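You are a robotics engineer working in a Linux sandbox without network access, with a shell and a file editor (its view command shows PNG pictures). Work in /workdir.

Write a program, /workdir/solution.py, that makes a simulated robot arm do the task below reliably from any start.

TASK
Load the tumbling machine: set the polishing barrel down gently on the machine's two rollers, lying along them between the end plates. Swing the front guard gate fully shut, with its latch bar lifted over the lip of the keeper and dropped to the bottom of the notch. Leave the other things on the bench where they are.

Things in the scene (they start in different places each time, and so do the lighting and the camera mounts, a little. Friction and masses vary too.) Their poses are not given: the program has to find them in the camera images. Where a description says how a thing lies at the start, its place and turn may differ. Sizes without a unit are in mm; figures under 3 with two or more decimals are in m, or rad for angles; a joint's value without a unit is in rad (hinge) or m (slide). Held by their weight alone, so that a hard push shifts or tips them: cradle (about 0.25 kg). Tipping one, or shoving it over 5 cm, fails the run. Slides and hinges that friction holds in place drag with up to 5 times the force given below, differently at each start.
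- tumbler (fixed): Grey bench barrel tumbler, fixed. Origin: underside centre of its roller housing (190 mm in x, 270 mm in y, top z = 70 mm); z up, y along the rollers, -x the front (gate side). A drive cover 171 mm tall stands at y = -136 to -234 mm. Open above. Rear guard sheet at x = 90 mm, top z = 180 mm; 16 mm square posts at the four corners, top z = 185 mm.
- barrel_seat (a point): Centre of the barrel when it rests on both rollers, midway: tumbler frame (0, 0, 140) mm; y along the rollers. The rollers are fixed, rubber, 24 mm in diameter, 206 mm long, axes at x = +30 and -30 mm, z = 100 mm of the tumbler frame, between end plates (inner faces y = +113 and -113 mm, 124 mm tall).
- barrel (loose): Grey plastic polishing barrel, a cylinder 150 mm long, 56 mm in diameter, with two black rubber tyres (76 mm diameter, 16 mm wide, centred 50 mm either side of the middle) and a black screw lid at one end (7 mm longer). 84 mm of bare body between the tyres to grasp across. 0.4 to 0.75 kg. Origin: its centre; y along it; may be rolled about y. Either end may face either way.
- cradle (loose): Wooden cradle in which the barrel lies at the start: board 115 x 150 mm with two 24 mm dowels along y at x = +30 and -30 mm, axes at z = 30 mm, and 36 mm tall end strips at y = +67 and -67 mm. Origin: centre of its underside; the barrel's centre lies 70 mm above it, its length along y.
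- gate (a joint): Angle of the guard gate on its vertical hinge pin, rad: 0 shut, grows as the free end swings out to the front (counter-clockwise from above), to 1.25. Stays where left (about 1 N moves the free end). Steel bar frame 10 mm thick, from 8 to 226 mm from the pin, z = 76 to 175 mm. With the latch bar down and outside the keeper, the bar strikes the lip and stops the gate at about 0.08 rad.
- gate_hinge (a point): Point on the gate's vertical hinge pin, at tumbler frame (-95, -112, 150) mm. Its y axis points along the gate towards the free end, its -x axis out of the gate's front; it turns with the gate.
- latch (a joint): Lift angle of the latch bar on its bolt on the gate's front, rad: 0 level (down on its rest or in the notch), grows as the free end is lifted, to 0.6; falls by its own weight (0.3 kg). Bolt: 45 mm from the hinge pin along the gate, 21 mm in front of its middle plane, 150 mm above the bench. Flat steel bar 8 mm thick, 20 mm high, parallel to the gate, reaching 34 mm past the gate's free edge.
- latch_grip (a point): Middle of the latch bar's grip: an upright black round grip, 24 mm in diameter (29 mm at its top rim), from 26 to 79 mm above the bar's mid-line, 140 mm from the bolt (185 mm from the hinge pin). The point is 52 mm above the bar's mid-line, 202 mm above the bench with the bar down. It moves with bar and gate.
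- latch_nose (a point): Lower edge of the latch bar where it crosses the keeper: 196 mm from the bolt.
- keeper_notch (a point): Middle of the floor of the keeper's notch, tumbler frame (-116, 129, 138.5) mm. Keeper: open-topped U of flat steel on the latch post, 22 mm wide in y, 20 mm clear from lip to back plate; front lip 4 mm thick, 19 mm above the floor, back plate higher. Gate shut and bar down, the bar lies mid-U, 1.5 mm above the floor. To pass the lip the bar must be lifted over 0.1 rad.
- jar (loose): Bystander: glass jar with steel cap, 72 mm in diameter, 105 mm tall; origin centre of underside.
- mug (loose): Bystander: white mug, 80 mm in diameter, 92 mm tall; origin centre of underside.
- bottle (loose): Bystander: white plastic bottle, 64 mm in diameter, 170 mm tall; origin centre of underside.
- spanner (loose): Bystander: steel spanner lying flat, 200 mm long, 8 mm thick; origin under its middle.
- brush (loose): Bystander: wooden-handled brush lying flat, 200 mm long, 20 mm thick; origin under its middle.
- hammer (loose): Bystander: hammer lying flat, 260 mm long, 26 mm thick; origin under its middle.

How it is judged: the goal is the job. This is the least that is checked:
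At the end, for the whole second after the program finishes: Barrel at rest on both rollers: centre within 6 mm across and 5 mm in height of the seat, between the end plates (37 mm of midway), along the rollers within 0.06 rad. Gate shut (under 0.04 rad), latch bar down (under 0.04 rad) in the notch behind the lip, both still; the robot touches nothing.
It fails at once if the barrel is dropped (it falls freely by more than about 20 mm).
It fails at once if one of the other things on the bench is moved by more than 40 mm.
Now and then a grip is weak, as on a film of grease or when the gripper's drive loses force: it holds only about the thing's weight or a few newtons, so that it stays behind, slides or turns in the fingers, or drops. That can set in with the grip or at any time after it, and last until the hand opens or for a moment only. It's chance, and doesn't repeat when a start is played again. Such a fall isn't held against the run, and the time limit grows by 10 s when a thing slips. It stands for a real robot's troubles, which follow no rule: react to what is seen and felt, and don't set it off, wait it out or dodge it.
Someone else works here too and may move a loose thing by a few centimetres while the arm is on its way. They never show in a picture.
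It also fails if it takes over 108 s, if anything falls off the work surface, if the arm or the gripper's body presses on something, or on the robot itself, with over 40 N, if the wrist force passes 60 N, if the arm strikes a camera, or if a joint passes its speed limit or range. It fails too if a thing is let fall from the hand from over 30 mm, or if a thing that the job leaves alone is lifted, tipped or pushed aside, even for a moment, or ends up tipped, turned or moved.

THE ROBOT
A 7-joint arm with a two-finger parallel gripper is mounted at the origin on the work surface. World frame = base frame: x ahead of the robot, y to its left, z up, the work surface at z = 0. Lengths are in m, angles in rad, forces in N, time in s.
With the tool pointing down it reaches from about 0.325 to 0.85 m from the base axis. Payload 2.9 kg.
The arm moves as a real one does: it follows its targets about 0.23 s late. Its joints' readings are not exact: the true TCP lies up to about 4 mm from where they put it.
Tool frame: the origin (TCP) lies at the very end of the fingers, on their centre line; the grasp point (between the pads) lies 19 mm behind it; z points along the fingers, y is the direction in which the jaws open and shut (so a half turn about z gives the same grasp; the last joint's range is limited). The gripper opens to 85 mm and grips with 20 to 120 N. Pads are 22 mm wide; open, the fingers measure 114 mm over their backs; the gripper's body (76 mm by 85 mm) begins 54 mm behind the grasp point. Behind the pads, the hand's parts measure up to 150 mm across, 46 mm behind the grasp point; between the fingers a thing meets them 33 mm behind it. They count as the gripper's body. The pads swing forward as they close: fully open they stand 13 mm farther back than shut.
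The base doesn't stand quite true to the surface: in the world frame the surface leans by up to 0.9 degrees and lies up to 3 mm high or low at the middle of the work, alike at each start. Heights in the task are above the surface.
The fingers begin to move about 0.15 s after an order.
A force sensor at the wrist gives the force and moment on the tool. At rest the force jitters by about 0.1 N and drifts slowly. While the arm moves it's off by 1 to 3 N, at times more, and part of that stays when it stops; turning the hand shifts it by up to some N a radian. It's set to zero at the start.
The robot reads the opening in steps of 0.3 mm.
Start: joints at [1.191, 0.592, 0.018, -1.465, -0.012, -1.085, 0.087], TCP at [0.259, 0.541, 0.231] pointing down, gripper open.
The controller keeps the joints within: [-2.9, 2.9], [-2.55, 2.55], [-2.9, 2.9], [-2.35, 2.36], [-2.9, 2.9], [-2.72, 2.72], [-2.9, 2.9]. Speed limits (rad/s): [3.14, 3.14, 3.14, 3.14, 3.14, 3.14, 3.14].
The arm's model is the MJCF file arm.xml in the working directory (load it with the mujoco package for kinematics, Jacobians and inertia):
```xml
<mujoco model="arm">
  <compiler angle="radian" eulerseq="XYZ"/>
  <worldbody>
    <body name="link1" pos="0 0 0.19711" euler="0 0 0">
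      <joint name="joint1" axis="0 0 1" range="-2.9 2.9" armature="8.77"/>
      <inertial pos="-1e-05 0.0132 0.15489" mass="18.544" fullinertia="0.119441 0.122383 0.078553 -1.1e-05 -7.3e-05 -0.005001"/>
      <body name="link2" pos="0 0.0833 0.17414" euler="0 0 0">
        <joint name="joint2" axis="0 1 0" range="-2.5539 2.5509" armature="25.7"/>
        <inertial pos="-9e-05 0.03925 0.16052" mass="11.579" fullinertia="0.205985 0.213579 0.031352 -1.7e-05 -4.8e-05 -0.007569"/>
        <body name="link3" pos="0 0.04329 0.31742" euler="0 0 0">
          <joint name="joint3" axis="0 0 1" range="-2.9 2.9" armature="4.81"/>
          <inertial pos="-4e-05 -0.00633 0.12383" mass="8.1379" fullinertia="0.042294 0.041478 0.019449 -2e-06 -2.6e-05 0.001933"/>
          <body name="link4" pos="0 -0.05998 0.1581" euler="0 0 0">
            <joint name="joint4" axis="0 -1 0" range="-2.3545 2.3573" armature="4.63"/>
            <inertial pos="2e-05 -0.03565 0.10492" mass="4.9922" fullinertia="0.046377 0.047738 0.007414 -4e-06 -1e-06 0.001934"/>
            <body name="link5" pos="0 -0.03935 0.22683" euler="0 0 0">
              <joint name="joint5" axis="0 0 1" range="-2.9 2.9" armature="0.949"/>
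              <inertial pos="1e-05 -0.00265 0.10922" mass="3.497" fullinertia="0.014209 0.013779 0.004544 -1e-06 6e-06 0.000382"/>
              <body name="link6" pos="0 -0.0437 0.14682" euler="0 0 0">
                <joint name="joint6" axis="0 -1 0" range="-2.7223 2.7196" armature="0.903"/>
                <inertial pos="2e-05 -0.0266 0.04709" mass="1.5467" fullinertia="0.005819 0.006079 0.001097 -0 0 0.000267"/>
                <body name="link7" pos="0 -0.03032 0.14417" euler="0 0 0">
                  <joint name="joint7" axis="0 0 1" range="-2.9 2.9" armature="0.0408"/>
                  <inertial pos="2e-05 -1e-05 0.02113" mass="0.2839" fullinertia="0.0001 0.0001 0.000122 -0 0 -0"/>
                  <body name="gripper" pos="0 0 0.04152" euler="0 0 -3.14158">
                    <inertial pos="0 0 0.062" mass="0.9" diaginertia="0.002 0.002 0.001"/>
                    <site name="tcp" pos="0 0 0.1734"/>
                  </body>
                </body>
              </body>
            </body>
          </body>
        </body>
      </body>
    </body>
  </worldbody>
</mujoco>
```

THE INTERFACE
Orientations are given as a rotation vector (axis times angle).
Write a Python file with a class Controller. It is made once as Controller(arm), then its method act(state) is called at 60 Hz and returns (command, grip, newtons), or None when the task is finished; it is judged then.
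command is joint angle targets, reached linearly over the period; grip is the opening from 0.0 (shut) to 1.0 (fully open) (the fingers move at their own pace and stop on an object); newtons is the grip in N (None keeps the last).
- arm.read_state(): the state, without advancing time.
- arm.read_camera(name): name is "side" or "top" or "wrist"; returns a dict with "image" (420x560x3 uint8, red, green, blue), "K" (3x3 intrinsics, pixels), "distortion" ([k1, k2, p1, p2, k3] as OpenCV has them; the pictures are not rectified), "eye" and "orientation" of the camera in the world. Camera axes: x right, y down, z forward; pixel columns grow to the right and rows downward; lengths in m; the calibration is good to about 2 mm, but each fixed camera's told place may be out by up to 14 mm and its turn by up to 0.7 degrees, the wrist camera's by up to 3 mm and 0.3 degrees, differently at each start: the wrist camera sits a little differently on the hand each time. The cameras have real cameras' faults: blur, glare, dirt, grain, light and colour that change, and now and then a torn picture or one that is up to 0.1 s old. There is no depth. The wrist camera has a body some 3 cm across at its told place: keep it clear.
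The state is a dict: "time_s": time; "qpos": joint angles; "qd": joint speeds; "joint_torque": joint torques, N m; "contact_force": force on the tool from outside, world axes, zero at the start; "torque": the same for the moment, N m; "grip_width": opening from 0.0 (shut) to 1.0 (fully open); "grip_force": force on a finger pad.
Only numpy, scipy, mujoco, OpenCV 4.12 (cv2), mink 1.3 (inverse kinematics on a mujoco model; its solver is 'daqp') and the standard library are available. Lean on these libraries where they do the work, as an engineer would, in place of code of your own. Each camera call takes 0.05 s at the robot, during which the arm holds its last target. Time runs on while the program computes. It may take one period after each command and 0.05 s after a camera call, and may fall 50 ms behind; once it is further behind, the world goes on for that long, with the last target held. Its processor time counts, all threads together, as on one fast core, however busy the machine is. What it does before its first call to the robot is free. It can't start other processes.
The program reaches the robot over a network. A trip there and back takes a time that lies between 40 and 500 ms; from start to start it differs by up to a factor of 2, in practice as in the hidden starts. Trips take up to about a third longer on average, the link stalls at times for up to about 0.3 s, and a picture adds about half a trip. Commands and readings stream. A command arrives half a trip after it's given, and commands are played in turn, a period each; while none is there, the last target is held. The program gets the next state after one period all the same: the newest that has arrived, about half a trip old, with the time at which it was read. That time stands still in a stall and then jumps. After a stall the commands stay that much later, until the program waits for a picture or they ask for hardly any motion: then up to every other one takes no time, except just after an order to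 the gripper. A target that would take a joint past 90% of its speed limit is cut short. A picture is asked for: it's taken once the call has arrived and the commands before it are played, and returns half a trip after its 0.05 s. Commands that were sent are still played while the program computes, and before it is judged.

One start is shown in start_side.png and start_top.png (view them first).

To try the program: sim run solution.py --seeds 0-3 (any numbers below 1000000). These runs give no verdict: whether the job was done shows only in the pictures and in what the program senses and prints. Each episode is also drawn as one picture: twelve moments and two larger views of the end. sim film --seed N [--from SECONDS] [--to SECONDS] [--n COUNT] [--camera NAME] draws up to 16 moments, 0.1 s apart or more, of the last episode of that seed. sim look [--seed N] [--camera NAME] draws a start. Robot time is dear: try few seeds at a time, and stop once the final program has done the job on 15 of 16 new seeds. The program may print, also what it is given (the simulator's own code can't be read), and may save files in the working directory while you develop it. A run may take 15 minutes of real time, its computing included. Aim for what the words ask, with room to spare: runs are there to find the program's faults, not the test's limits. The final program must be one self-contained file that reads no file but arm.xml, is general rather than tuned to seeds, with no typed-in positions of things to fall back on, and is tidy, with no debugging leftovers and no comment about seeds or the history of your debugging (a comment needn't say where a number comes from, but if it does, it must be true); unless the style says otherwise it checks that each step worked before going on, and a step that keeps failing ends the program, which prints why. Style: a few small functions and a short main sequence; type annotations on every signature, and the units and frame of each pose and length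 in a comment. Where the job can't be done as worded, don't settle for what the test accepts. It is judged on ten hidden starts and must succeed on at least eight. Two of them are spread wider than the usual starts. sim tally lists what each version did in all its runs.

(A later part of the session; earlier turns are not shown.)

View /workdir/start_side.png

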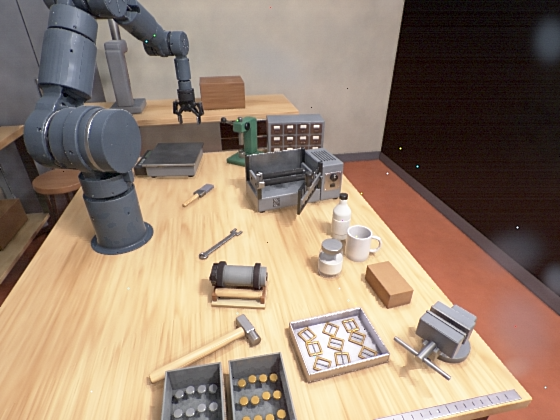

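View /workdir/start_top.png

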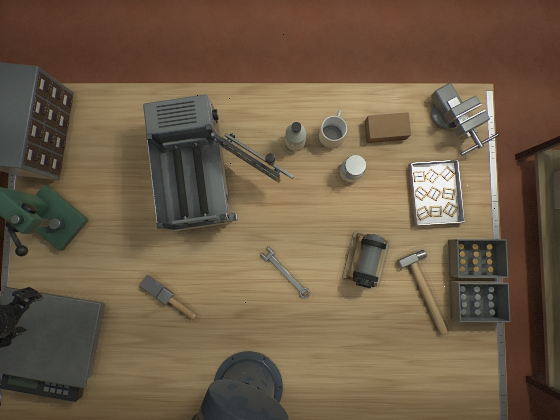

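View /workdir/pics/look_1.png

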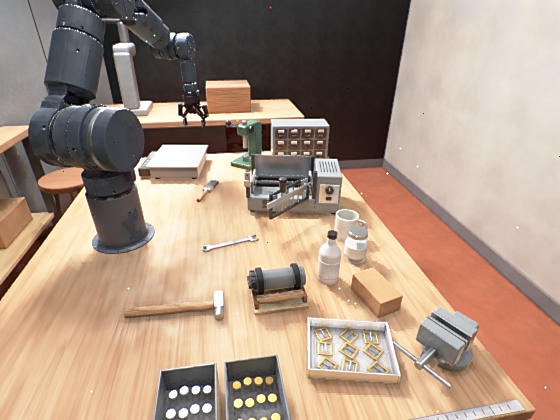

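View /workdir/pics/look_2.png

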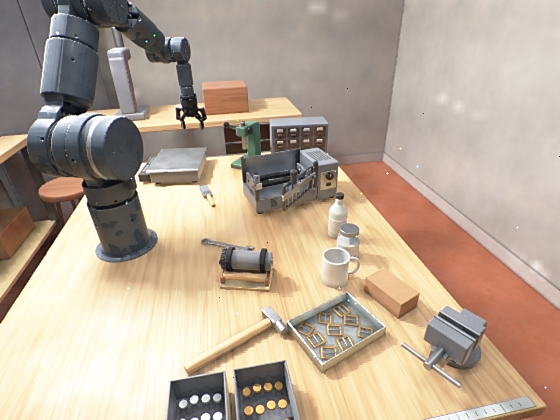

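```bash
cd /workdir; mkdir -p d; for s in 0 1 2 3 4 5 6 7 8 9 10 11; do p=$(sim look --seed $s --camera top | awk '{print $2}'); cp $p d/top$s.png; done; sim look --seed 0 --camera wrist; python -c "
import cv2,numpy as np
I=[cv2.imread(f'd/top{s}.png') for s in range(12)]
print(I[0].shape)
cv2.imwrite('d/m.png',np.vstack([np.hstack(I[i*3:i*3+3]) for i in range(4)]))"
```

View /workdir/d/m.png

```text
picture: /workdir/pics/look_19.png
(420, 560, 3)
```

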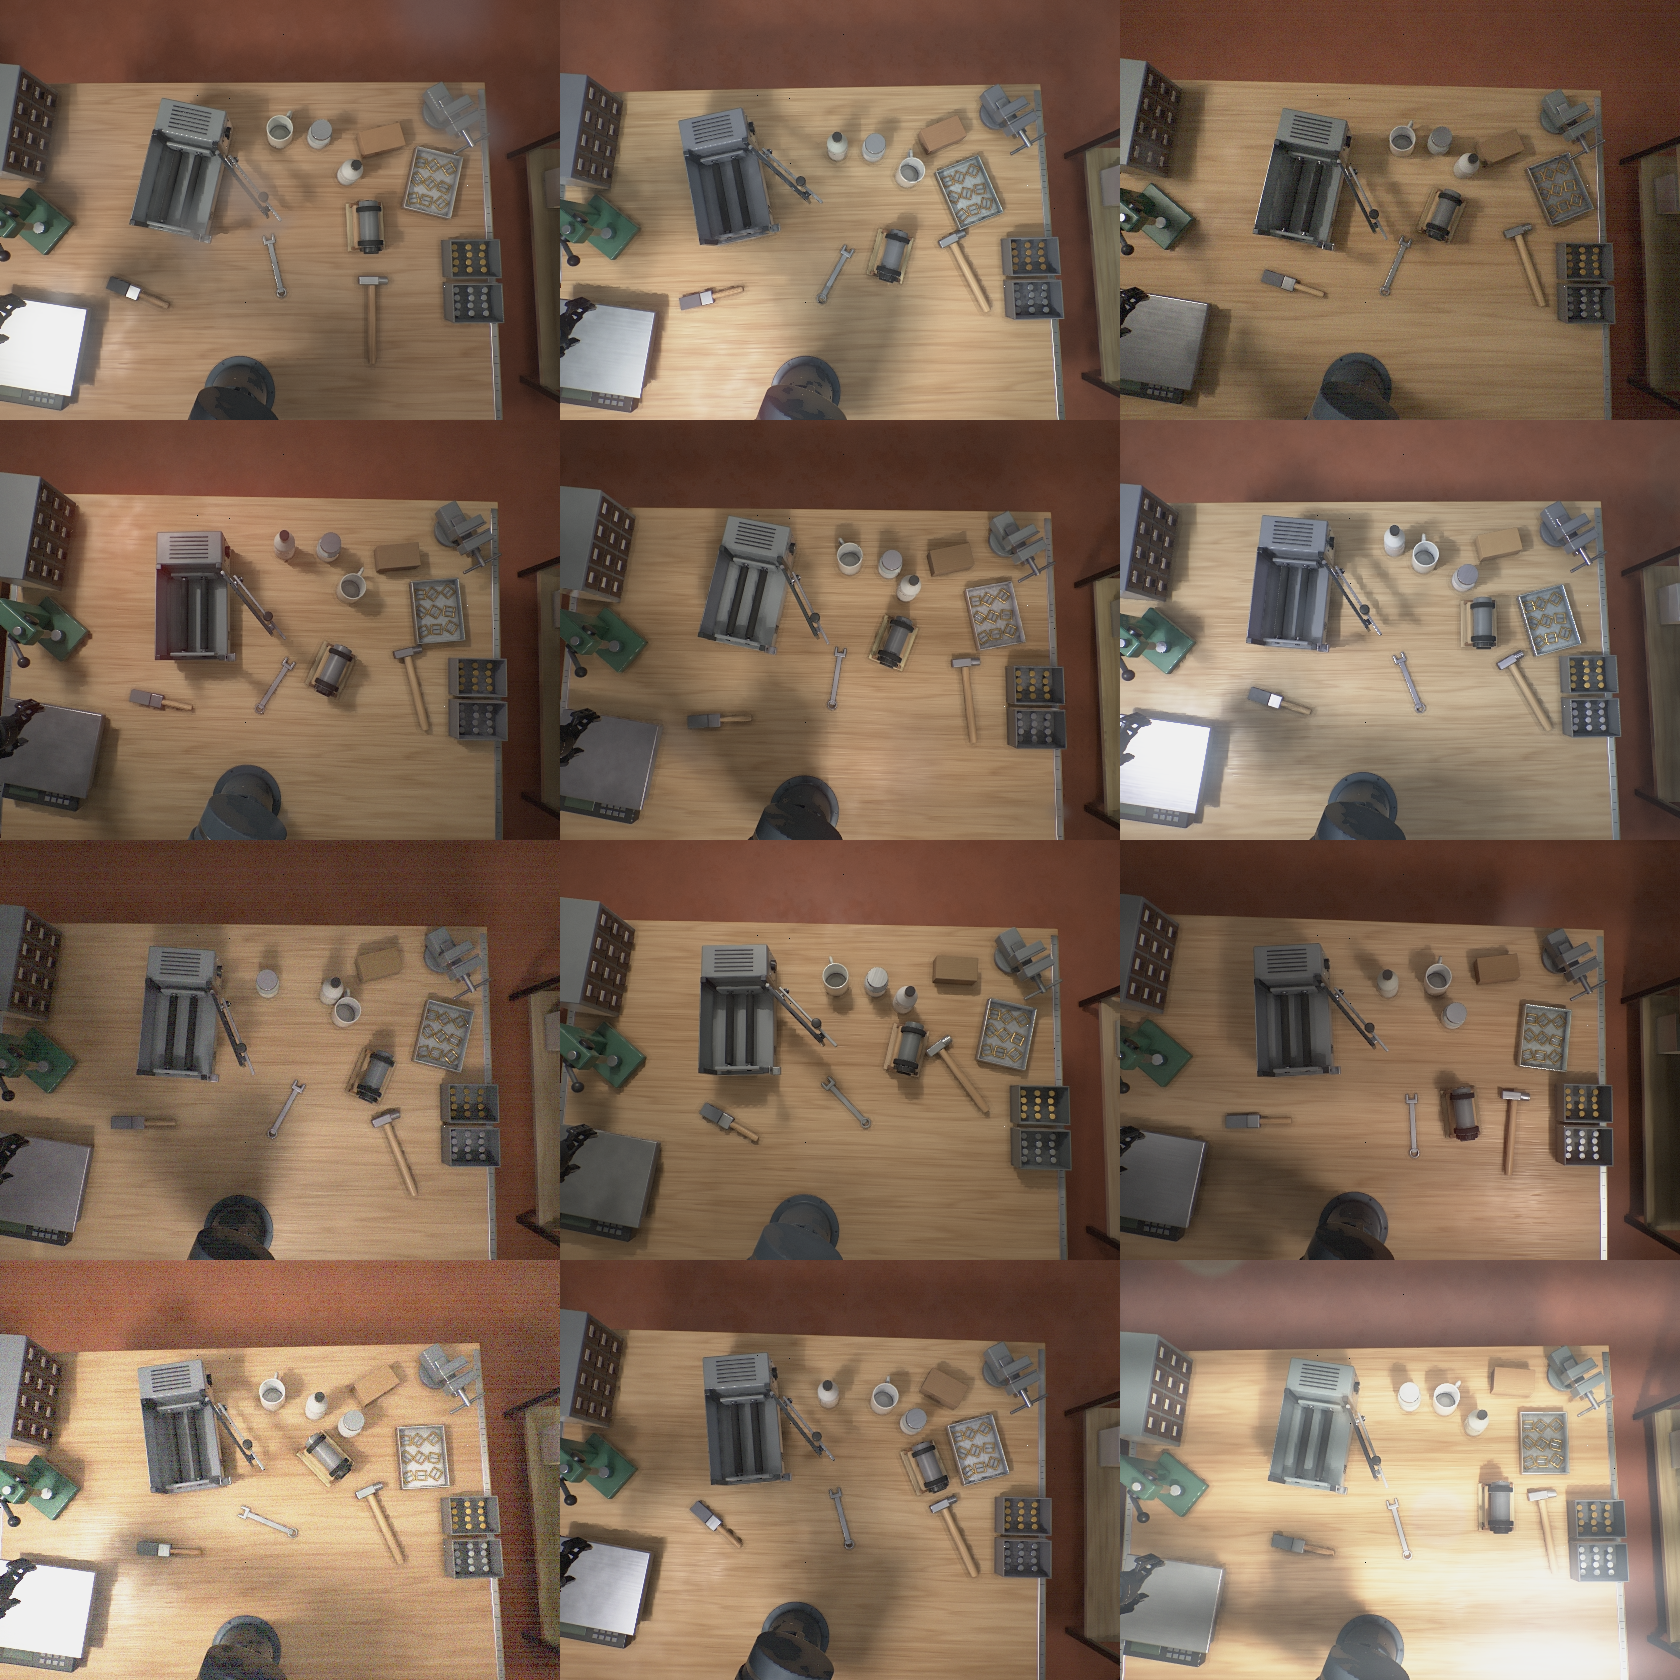

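```bash
cd /workdir; cat > p0.py <<'E'
import numpy as np, pickle, mujoco
np.set_printoptions(precision=4,suppress=True)
class Controller:
    def __init__(s,arm):
        s.arm=arm
    def act(s,st):
        print(st)
        m=mujoco.MjModel.from_xml_path('arm.xml');d=mujoco.MjData(m);d.qpos[:]=st['qpos'];mujoco.mj_kinematics(m,d)
        R=d.site_xmat[0].reshape(3,3);p=d.site_xpos[0];print(R,p)
        from scipy.spatial.transform import Rotation as Ro
        o={}
        for n in ['top','side','wrist']:
            c=s.arm.read_camera(n);o[n]=c
            print(n,{k:v for k,v in c.items() if k!='image'},s.arm.read_state()['time_s'])
        print(R.T@(c['eye']-p),R.T@Ro.from_rotvec(c['orientation']).as_matrix())
        pickle.dump(o,open('d/p0.pkl','wb'))
        return None
E
sim run p0.py --seeds 0
```

View /workdir/pics/look_19.png

```text
seed 0: ran (2.88 s)
  peaks (forces smoothed over 0.04 s; joint_speed as a share of its limit): {'wrist_N': 0.16, 'joint_speed': 0.0}
  printed:
    {'time_s': 0.0, 'qpos': array([ 1.1908,  0.592 ,  0.02  , -1.4651, -0.0105, -1.0849,  0.0872]), 'qd': array([-0.0059, -0.0009, -0.0041,  0.0014, -0.0009,  0.001 ,  0.0003]), 'joint_torque': array([  -1.6025, -126.4255,   -7.2924,   39.8805,   -1.8061,   -0.0865,
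              0.0037]), 'contact_force': array([0., 0., 0.]), 'torque': array([-0.0014, -0.0009, -0.0021]), 'grip_force': 0.0, 'grip_width': 0.9993793911007024}
    [[ 0.4311  0.9023 -0.0019]
     [ 0.9023 -0.4311  0.0004]
     [-0.0005 -0.0019 -1.    ]] [0.2579 0.5417 0.2309]
    top {'K': array([[403.4275,   0.    , 281.775 ],
           [  0.    , 403.2992, 209.2258],
           [  0.    ,   0.    ,   1.    ]]), 'distortion': array([ 0.0076, -0.0499, -0.0001, -0.0005,  0.0331]), 'eye': array([ 0.4561, -0.1291,  1.2757]), 'orientation': array([-2.164 ,  2.1925, -0.0914])} 0.3583
    side {'K': array([[342.4925,   0.    , 279.115 ],
           [  0.    , 342.0987, 208.6513],
           [  0.    ,   0.    ,   1.    ]]), 'distortion': array([-0.0547,  0.0615,  0.0004,  0.0008, -0.0205]), 'eye': array([ 0.3829, -1.1067,  0.6938]), 'orientation': array([-2.0778,  0.1865, -0.0938])} 0.8667
    wrist {'K': array([[427.1167,   0.    , 279.8033],
           [  0.    , 427.1167, 213.1633],
           [  0.    ,   0.    ,   1.    ]]), 'distortion': array([0., 0., 0., 0., 0.]), 'eye': array([0.2949, 0.6055, 0.3725]), 'orientation': array([ 2.7837, -0.6308, -0.0955])} 1.425
    [ 0.0734  0.0056 -0.1417] [[-0.0003 -0.9574 -0.2887]
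     [ 1.     -0.0003  0.0002]
     [-0.0002 -0.2887  0.9574]]
1 run
```

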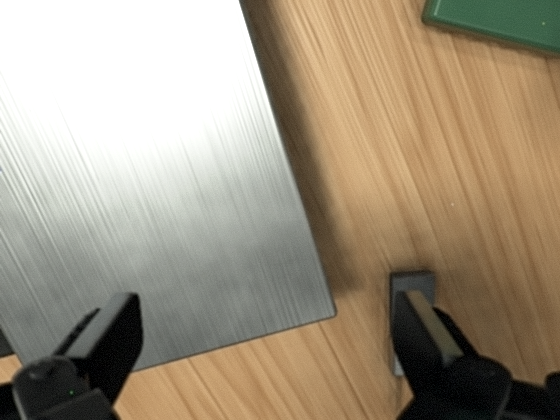

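```bash
cd /workdir; cat > p1.py <<'E'
import numpy as np, pickle, mujoco, mink, time, os
from scipy.spatial.transform import Rotation as Ro
np.set_printoptions(precision=4,suppress=True)
def down(yaw): 
    c,s=np.cos(yaw),np.sin(yaw); return np.array([[c,s,0],[s,-c,0],[0,0,-1.]])
class Controller:
    def __init__(s,arm):
        s.arm=arm; s.m=mujoco.MjModel.from_xml_path('arm.xml'); s.c=mink.Configuration(s.m)
        s.t=mink.FrameTask('tcp','site',1.,1.); s.po=mink.PostureTask(s.m,cost=[0,0,.03,0,.0,0,0]); s.po.set_target(np.zeros(7))
        s.g=s.main(); s.log=[]; s.o=[]; s.grip=1.
    def act(s,st):
        s.st=st; s.log.append((st,s.c.q.copy())); return next(s.g,None)
    def move(s,p,R,T):
        X=s.c.get_transform_frame_to_world('tcp','site'); p0=X.translation(); R0=X.rotation().as_matrix()
        w=Ro.from_matrix(R@R0.T).as_rotvec(); n=int(T*60)
        for i in range(1,n+1):
            u=i/n;u=u**3*(10-15*u+6*u*u)
            s.t.set_target(mink.SE3.from_rotation_and_translation(mink.SO3.from_matrix(Ro.from_rotvec(w*u).as_matrix()@R0),p0+u*(np.array(p)-p0)))
            for k in range(2): s.c.integrate_inplace(mink.solve_ik(s.c,[s.t,s.po],1/60,'daqp',1e-6),1/60)
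            yield s.c.q.copy(),s.grip,40
        for i in range(30): yield s.c.q.copy(),s.grip,40
    def pic(s,n):
        c=s.arm.read_camera(n); c['name']=n; c['st']=s.arm.read_state(); c['cmd']=s.c.q.copy(); s.o.append(c)
    def main(s):
        s.c.update(s.st['qpos']); s.pic('top'); s.pic('side')
        yield from s.move([.58,.12,.45],down(0),2.2); s.pic('wrist')
        yield from s.move([.58,.16,.33],down(0),1); s.pic('wrist')
        yield from s.move([.54,.03,.35],down(.8),1.2); s.pic('wrist')
        yield from s.move([.48,-.35,.33],down(0),1.8); s.pic('wrist')
        yield from s.move([.48,-.35,.2],down(0),1); s.pic('wrist')
        k=len([f for f in os.listdir('d') if f.startswith('p1_')])
        pickle.dump((s.o,s.log),open(f'd/p1_{time.time():.3f}.pkl','wb'))
        print([c['st']['time_s'] for c in s.o], s.o[0]['eye'])
E
sim run p1.py --seeds 0-2; sim run p1.py --seeds 8-11;  ls d
```

```text
seed 0: ran (14.77 s)
  peaks (forces smoothed over 0.04 s; joint_speed as a share of its limit): {'wrist_N': 1.87, 'joint_speed': 0.45}
  printed:
    [0.3583, 0.8667, 4.1583, 6.2167, 8.4583, 11.2417, 13.3167] [ 0.4561 -0.1291  1.2757]
seed 1: ran (15.98 s)
  peaks (forces smoothed over 0.04 s; joint_speed as a share of its limit): {'wrist_N': 1.86, 'joint_speed': 0.46}
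  printed:
    [0.4583, 1.0917, 4.575, 6.7667, 9.175, 12.25, 14.4583] [ 0.428  -0.1159  1.2915]
seed 2: ran (16.17 s)
  peaks (forces smoothed over 0.04 s; joint_speed as a share of its limit): {'wrist_N': 1.9, 'joint_speed': 0.46}
  printed:
    [0.4917, 1.2167, 4.625, 6.8917, 9.325, 12.3083, 14.625] [ 0.4465 -0.1033  1.3071]
seed 0 drawn, picture: /workdir/pics/film_4_0.png
seed 1 drawn, picture: /workdir/pics/film_4_1.png
seed 2 drawn, picture: /workdir/pics/film_4_2.png
3 run
seed 8: ran (14.56 s)
  peaks (forces smoothed over 0.04 s; joint_speed as a share of its limit): {'wrist_N': 2.82, 'joint_speed': 0.46}
  printed:
    [0.3667, 0.8833, 4.0833, 6.0667, 8.25, 11.0167, 13.1] [ 0.4634 -0.1139  1.2941]
seed 9: ran (14.46 s)
  peaks (forces smoothed over 0.04 s; joint_speed as a share of its limit): {'wrist_N': 1.9, 'joint_speed': 0.46}
  printed:
    [0.3417, 0.8167, 4.0083, 5.9917, 8.1917, 11.0167, 13.0083] [ 0.4486 -0.1144  1.2992]
seed 10: ran (14.51 s, 0.07 s of it while the program computed)
  peaks (forces smoothed over 0.04 s; joint_speed as a share of its limit): {'wrist_N': 1.9, 'joint_speed': 0.46}
  printed:
    [0.3417, 0.8, 3.95, 6.0417, 8.2333, 10.9833, 12.9583] [ 0.4707 -0.1308  1.301 ]
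seed 11: ran (15.72 s)
  peaks (forces smoothed over 0.04 s; joint_speed as a share of its limit): {'wrist_N': 1.82, 'joint_speed': 0.46}
  printed:
    [0.4333, 1.1, 4.525, 6.7083, 9.0667, 12.05, 14.2333] [ 0.4358 -0.1265  1.3045]
seed 8 drawn, picture: /workdir/pics/film_8_8.png
seed 9 drawn, picture: /workdir/pics/film_8_9.png
seed 10 drawn, picture: /workdir/pics/film_8_10.png
seed 11 drawn, picture: /workdir/pics/film_8_11.png
4 run
m.png
p0.pkl
p1_1799218547.988.pkl
p1_1799218550.645.pkl
p1_1799218551.359.pkl
p1_1799218581.605.pkl
p1_1799218582.163.pkl
p1_1799218583.015.pkl
p1_1799218583.765.pkl
top0.png
top1.png
top10.png
top11.png
top2.png
top3.png
top4.png
top5.png
top6.png
top7.png
top8.png
top9.png
```

```bash
cd /workdir; cat > ld.py <<'E'
import glob,pickle,numpy as np,cv2
np.set_printoptions(precision=4,suppress=True,linewidth=160)
D=[pickle.load(open(f,'rb')) for f in sorted(glob.glob('d/p1_*.pkl'))]
def mont(I,n,f):
    I=list(I)
    while len(I)%n: I.append(I[0]*0)
    cv2.imwrite(f,np.vstack([np.hstack(I[i:i+n]) for i in range(0,len(I),n)])[...,::-1])
E
python -c "
from ld import *
for d in D: print(d[0][0]['eye'],d[0][0]['orientation'],d[0][0]['K'][0], d[0][2]['K'][0],d[0][2]['distortion'])
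mont([d[0][k]['image'] for d in D[:4] for k in (2,3,4)],3,'d/m.png')
mont([d[0][k]['image'] for d in D[:6] for k in (5,6)],4,'d/m2.png')
"
```

View /workdir/d/m.png

View /workdir/d/m2.png

```text
[ 0.4561 -0.1291  1.2757] [-2.164   2.1925 -0.0914] [403.4275   0.     281.775 ] [427.1167   0.     279.8033] [0. 0. 0. 0. 0.]
[ 0.428  -0.1159  1.2915] [-2.1472  2.1921 -0.0924] [403.4275   0.     281.775 ] [427.1167   0.     279.8033] [0. 0. 0. 0. 0.]
[ 0.4465 -0.1033  1.3071] [-2.1974  2.1709 -0.1239] [403.4275   0.     281.775 ] [427.1167   0.     279.8033] [0. 0. 0. 0. 0.]
[ 0.4707 -0.1308  1.301 ] [-2.2241  2.1711 -0.0482] [403.4275   0.     281.775 ] [427.1167   0.     279.8033] [0. 0. 0. 0. 0.]
[ 0.4486 -0.1144  1.2992] [-2.1398  2.2054 -0.1076] [403.4275   0.     281.775 ] [427.1167   0.     279.8033] [0. 0. 0. 0. 0.]
[ 0.4634 -0.1139  1.2941] [-2.2231  2.1741 -0.1041] [403.4275   0.     281.775 ] [427.1167   0.     279.8033] [0. 0. 0. 0. 0.]
[ 0.4358 -0.1265  1.3045] [-2.165   2.1762 -0.0746] [403.4275   0.     281.775 ] [427.1167   0.     279.8033] [0. 0. 0. 0. 0.]
```

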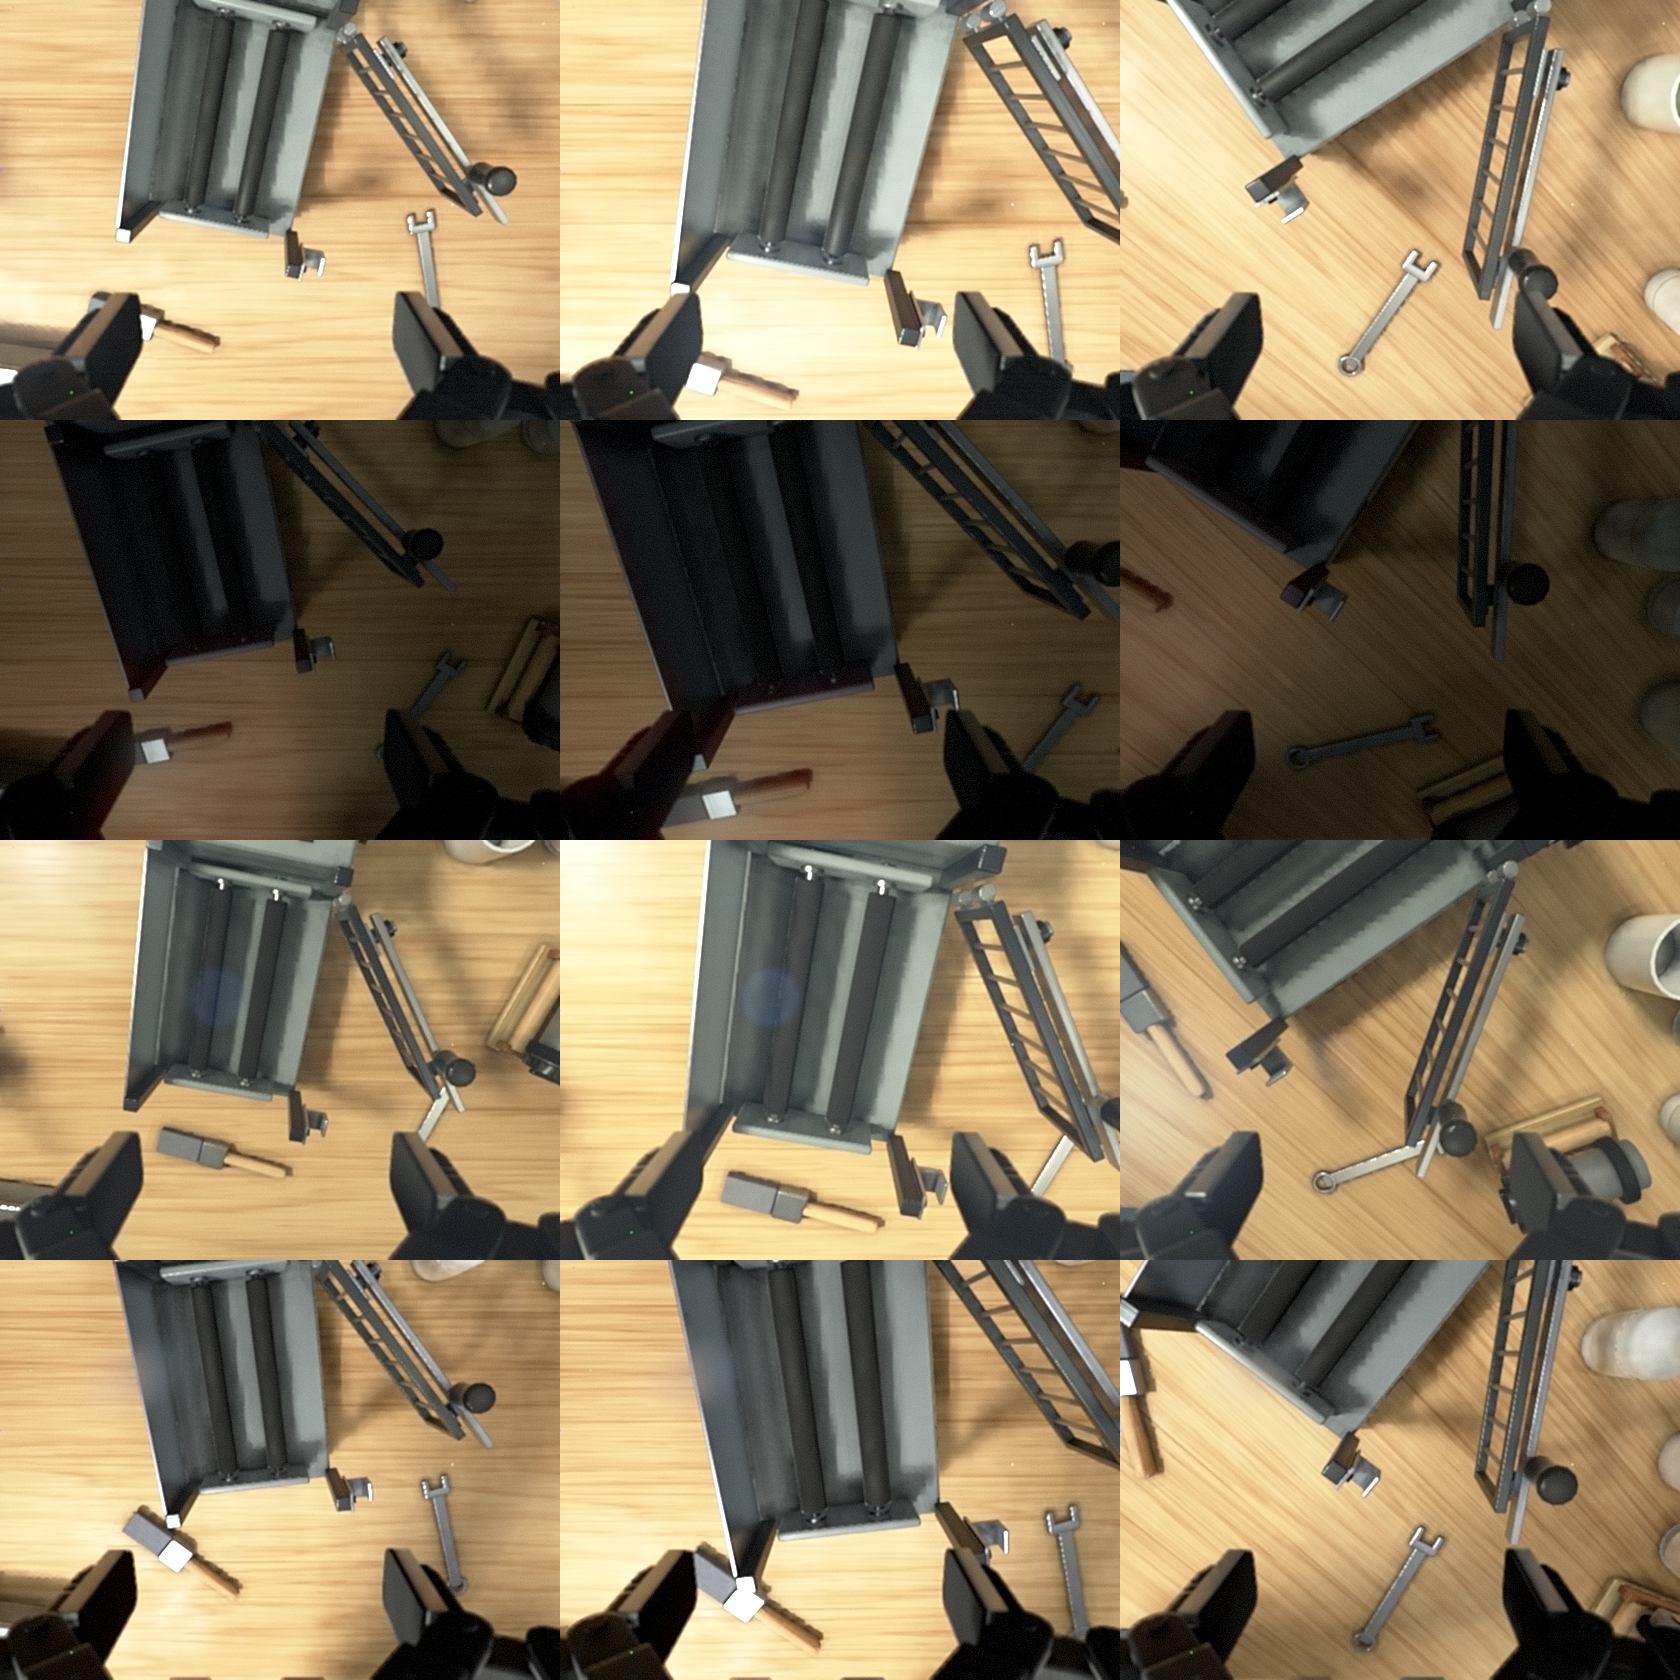

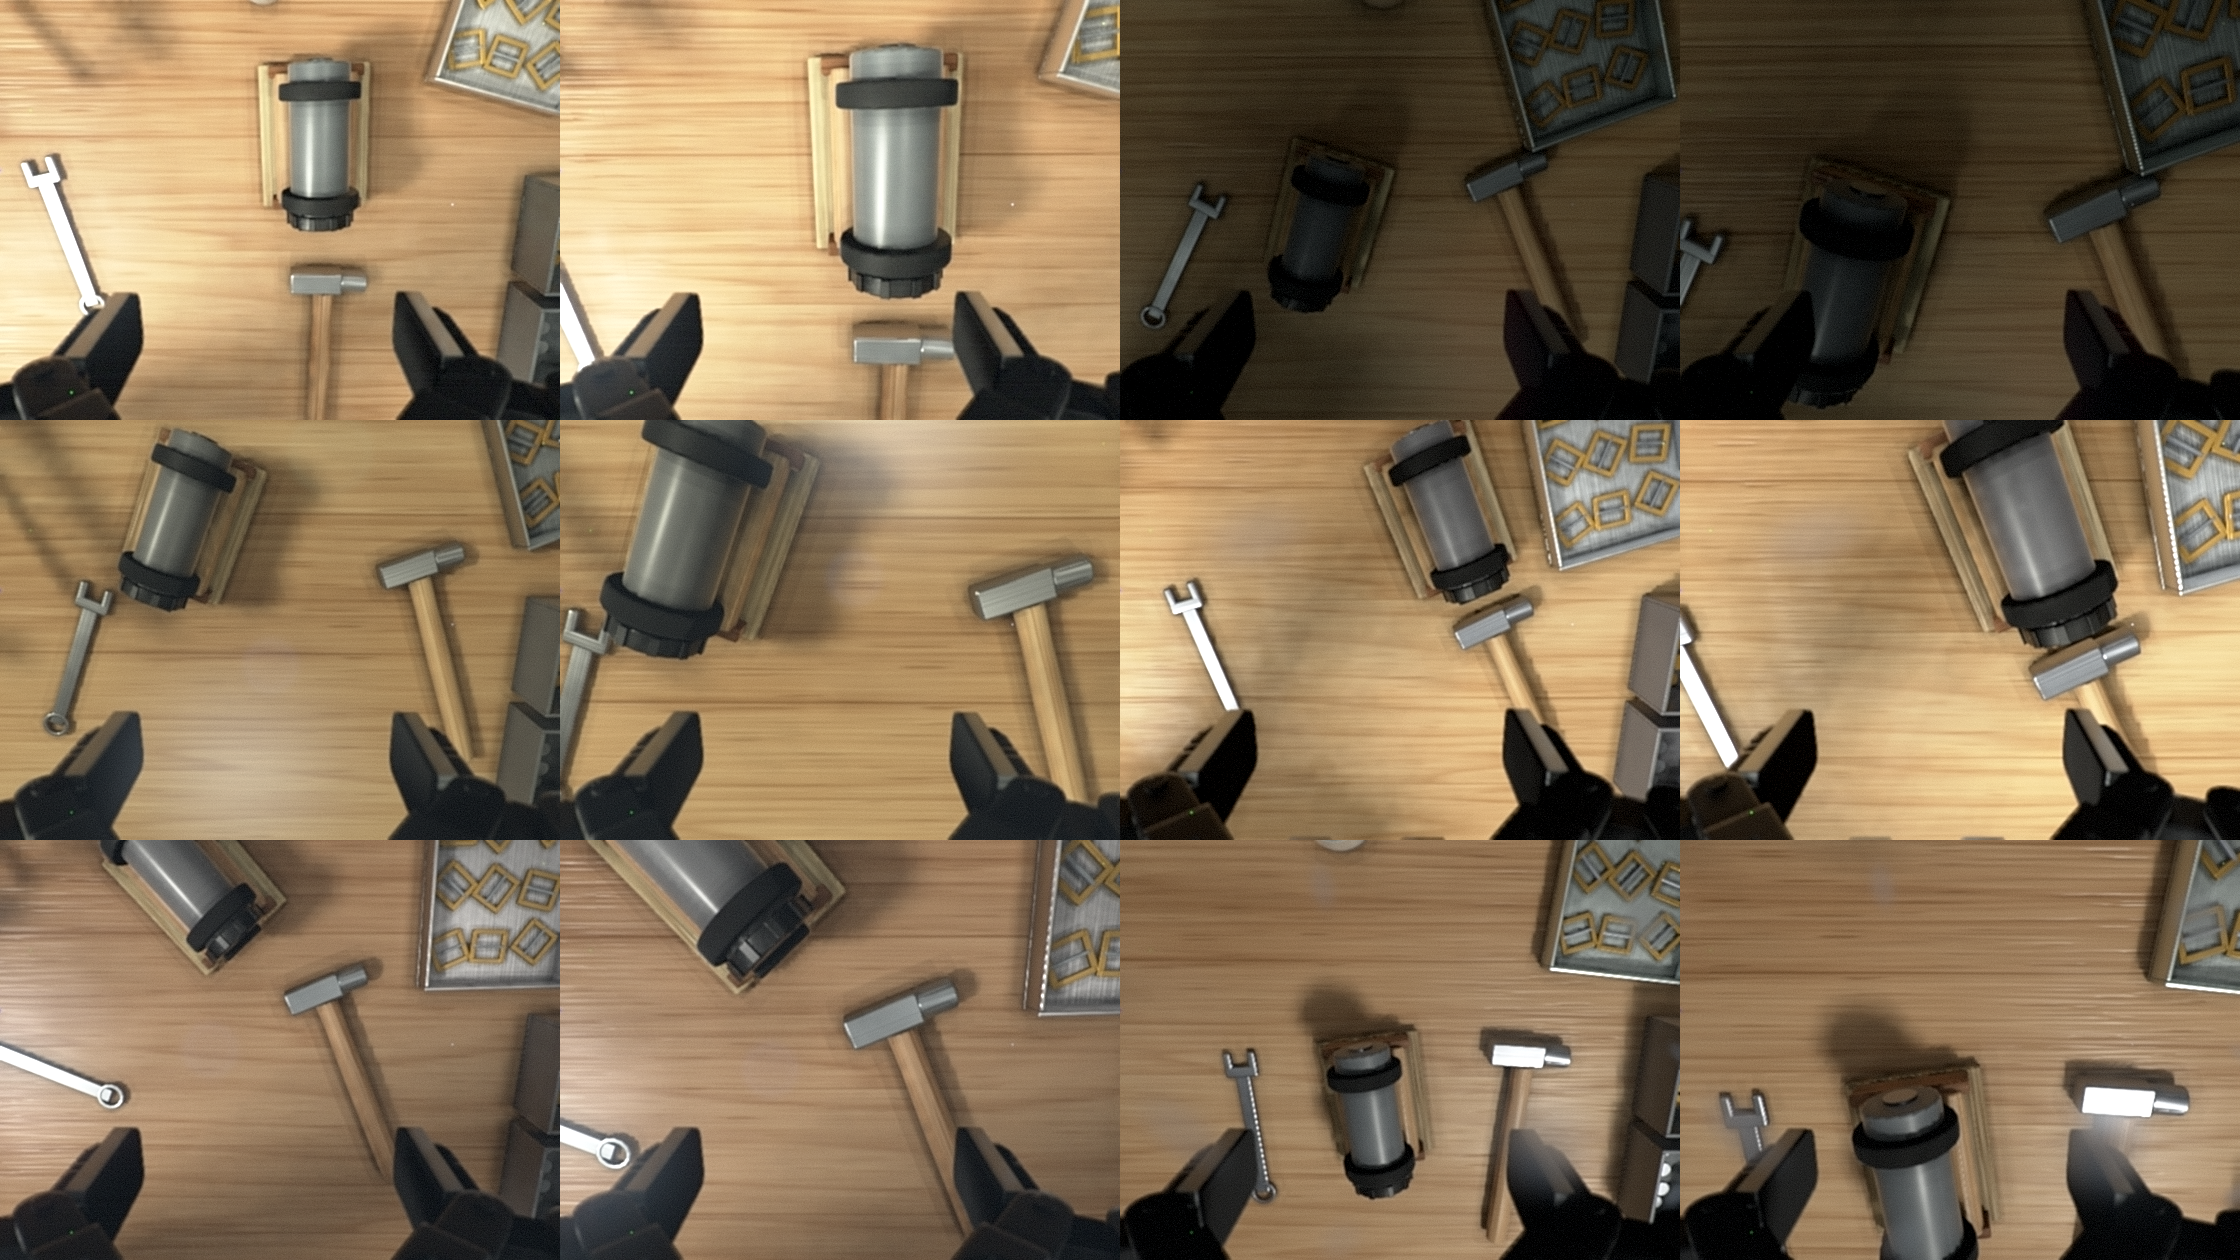

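```bash
cd /workdir; cat > t0.py <<'E'
from ld import *
from scipy.spatial.transform import Rotation as Ro
def rect(c,z,res=.002):
    X,Y=np.meshgrid(np.arange(.95,.2,-res),np.arange(.6,-.7,-res),indexing='ij')
    P=np.stack([X,Y,X*0+z],-1).reshape(-1,3); R=Ro.from_rotvec(c['orientation']).as_matrix()
    u=cv2.projectPoints((P-c['eye'])@R,np.zeros(3),np.zeros(3),c['K'],c['distortion'])[0].reshape(*X.shape,2).astype('f4')
    return cv2.remap(c['image'],u,None,1)
mont([rect(d[0][0],.1) for d in D[:6]],3,'d/m.png')
mont([cv2.resize(D[i][0][k]['image'],None,fx=2,fy=2,interpolation=2) for i,k in [(0,3),(2,3),(0,4),(4,2)]],2,'d/m2.png')
E
python t0.py
```

View /workdir/d/m.png

View /workdir/d/m2.png

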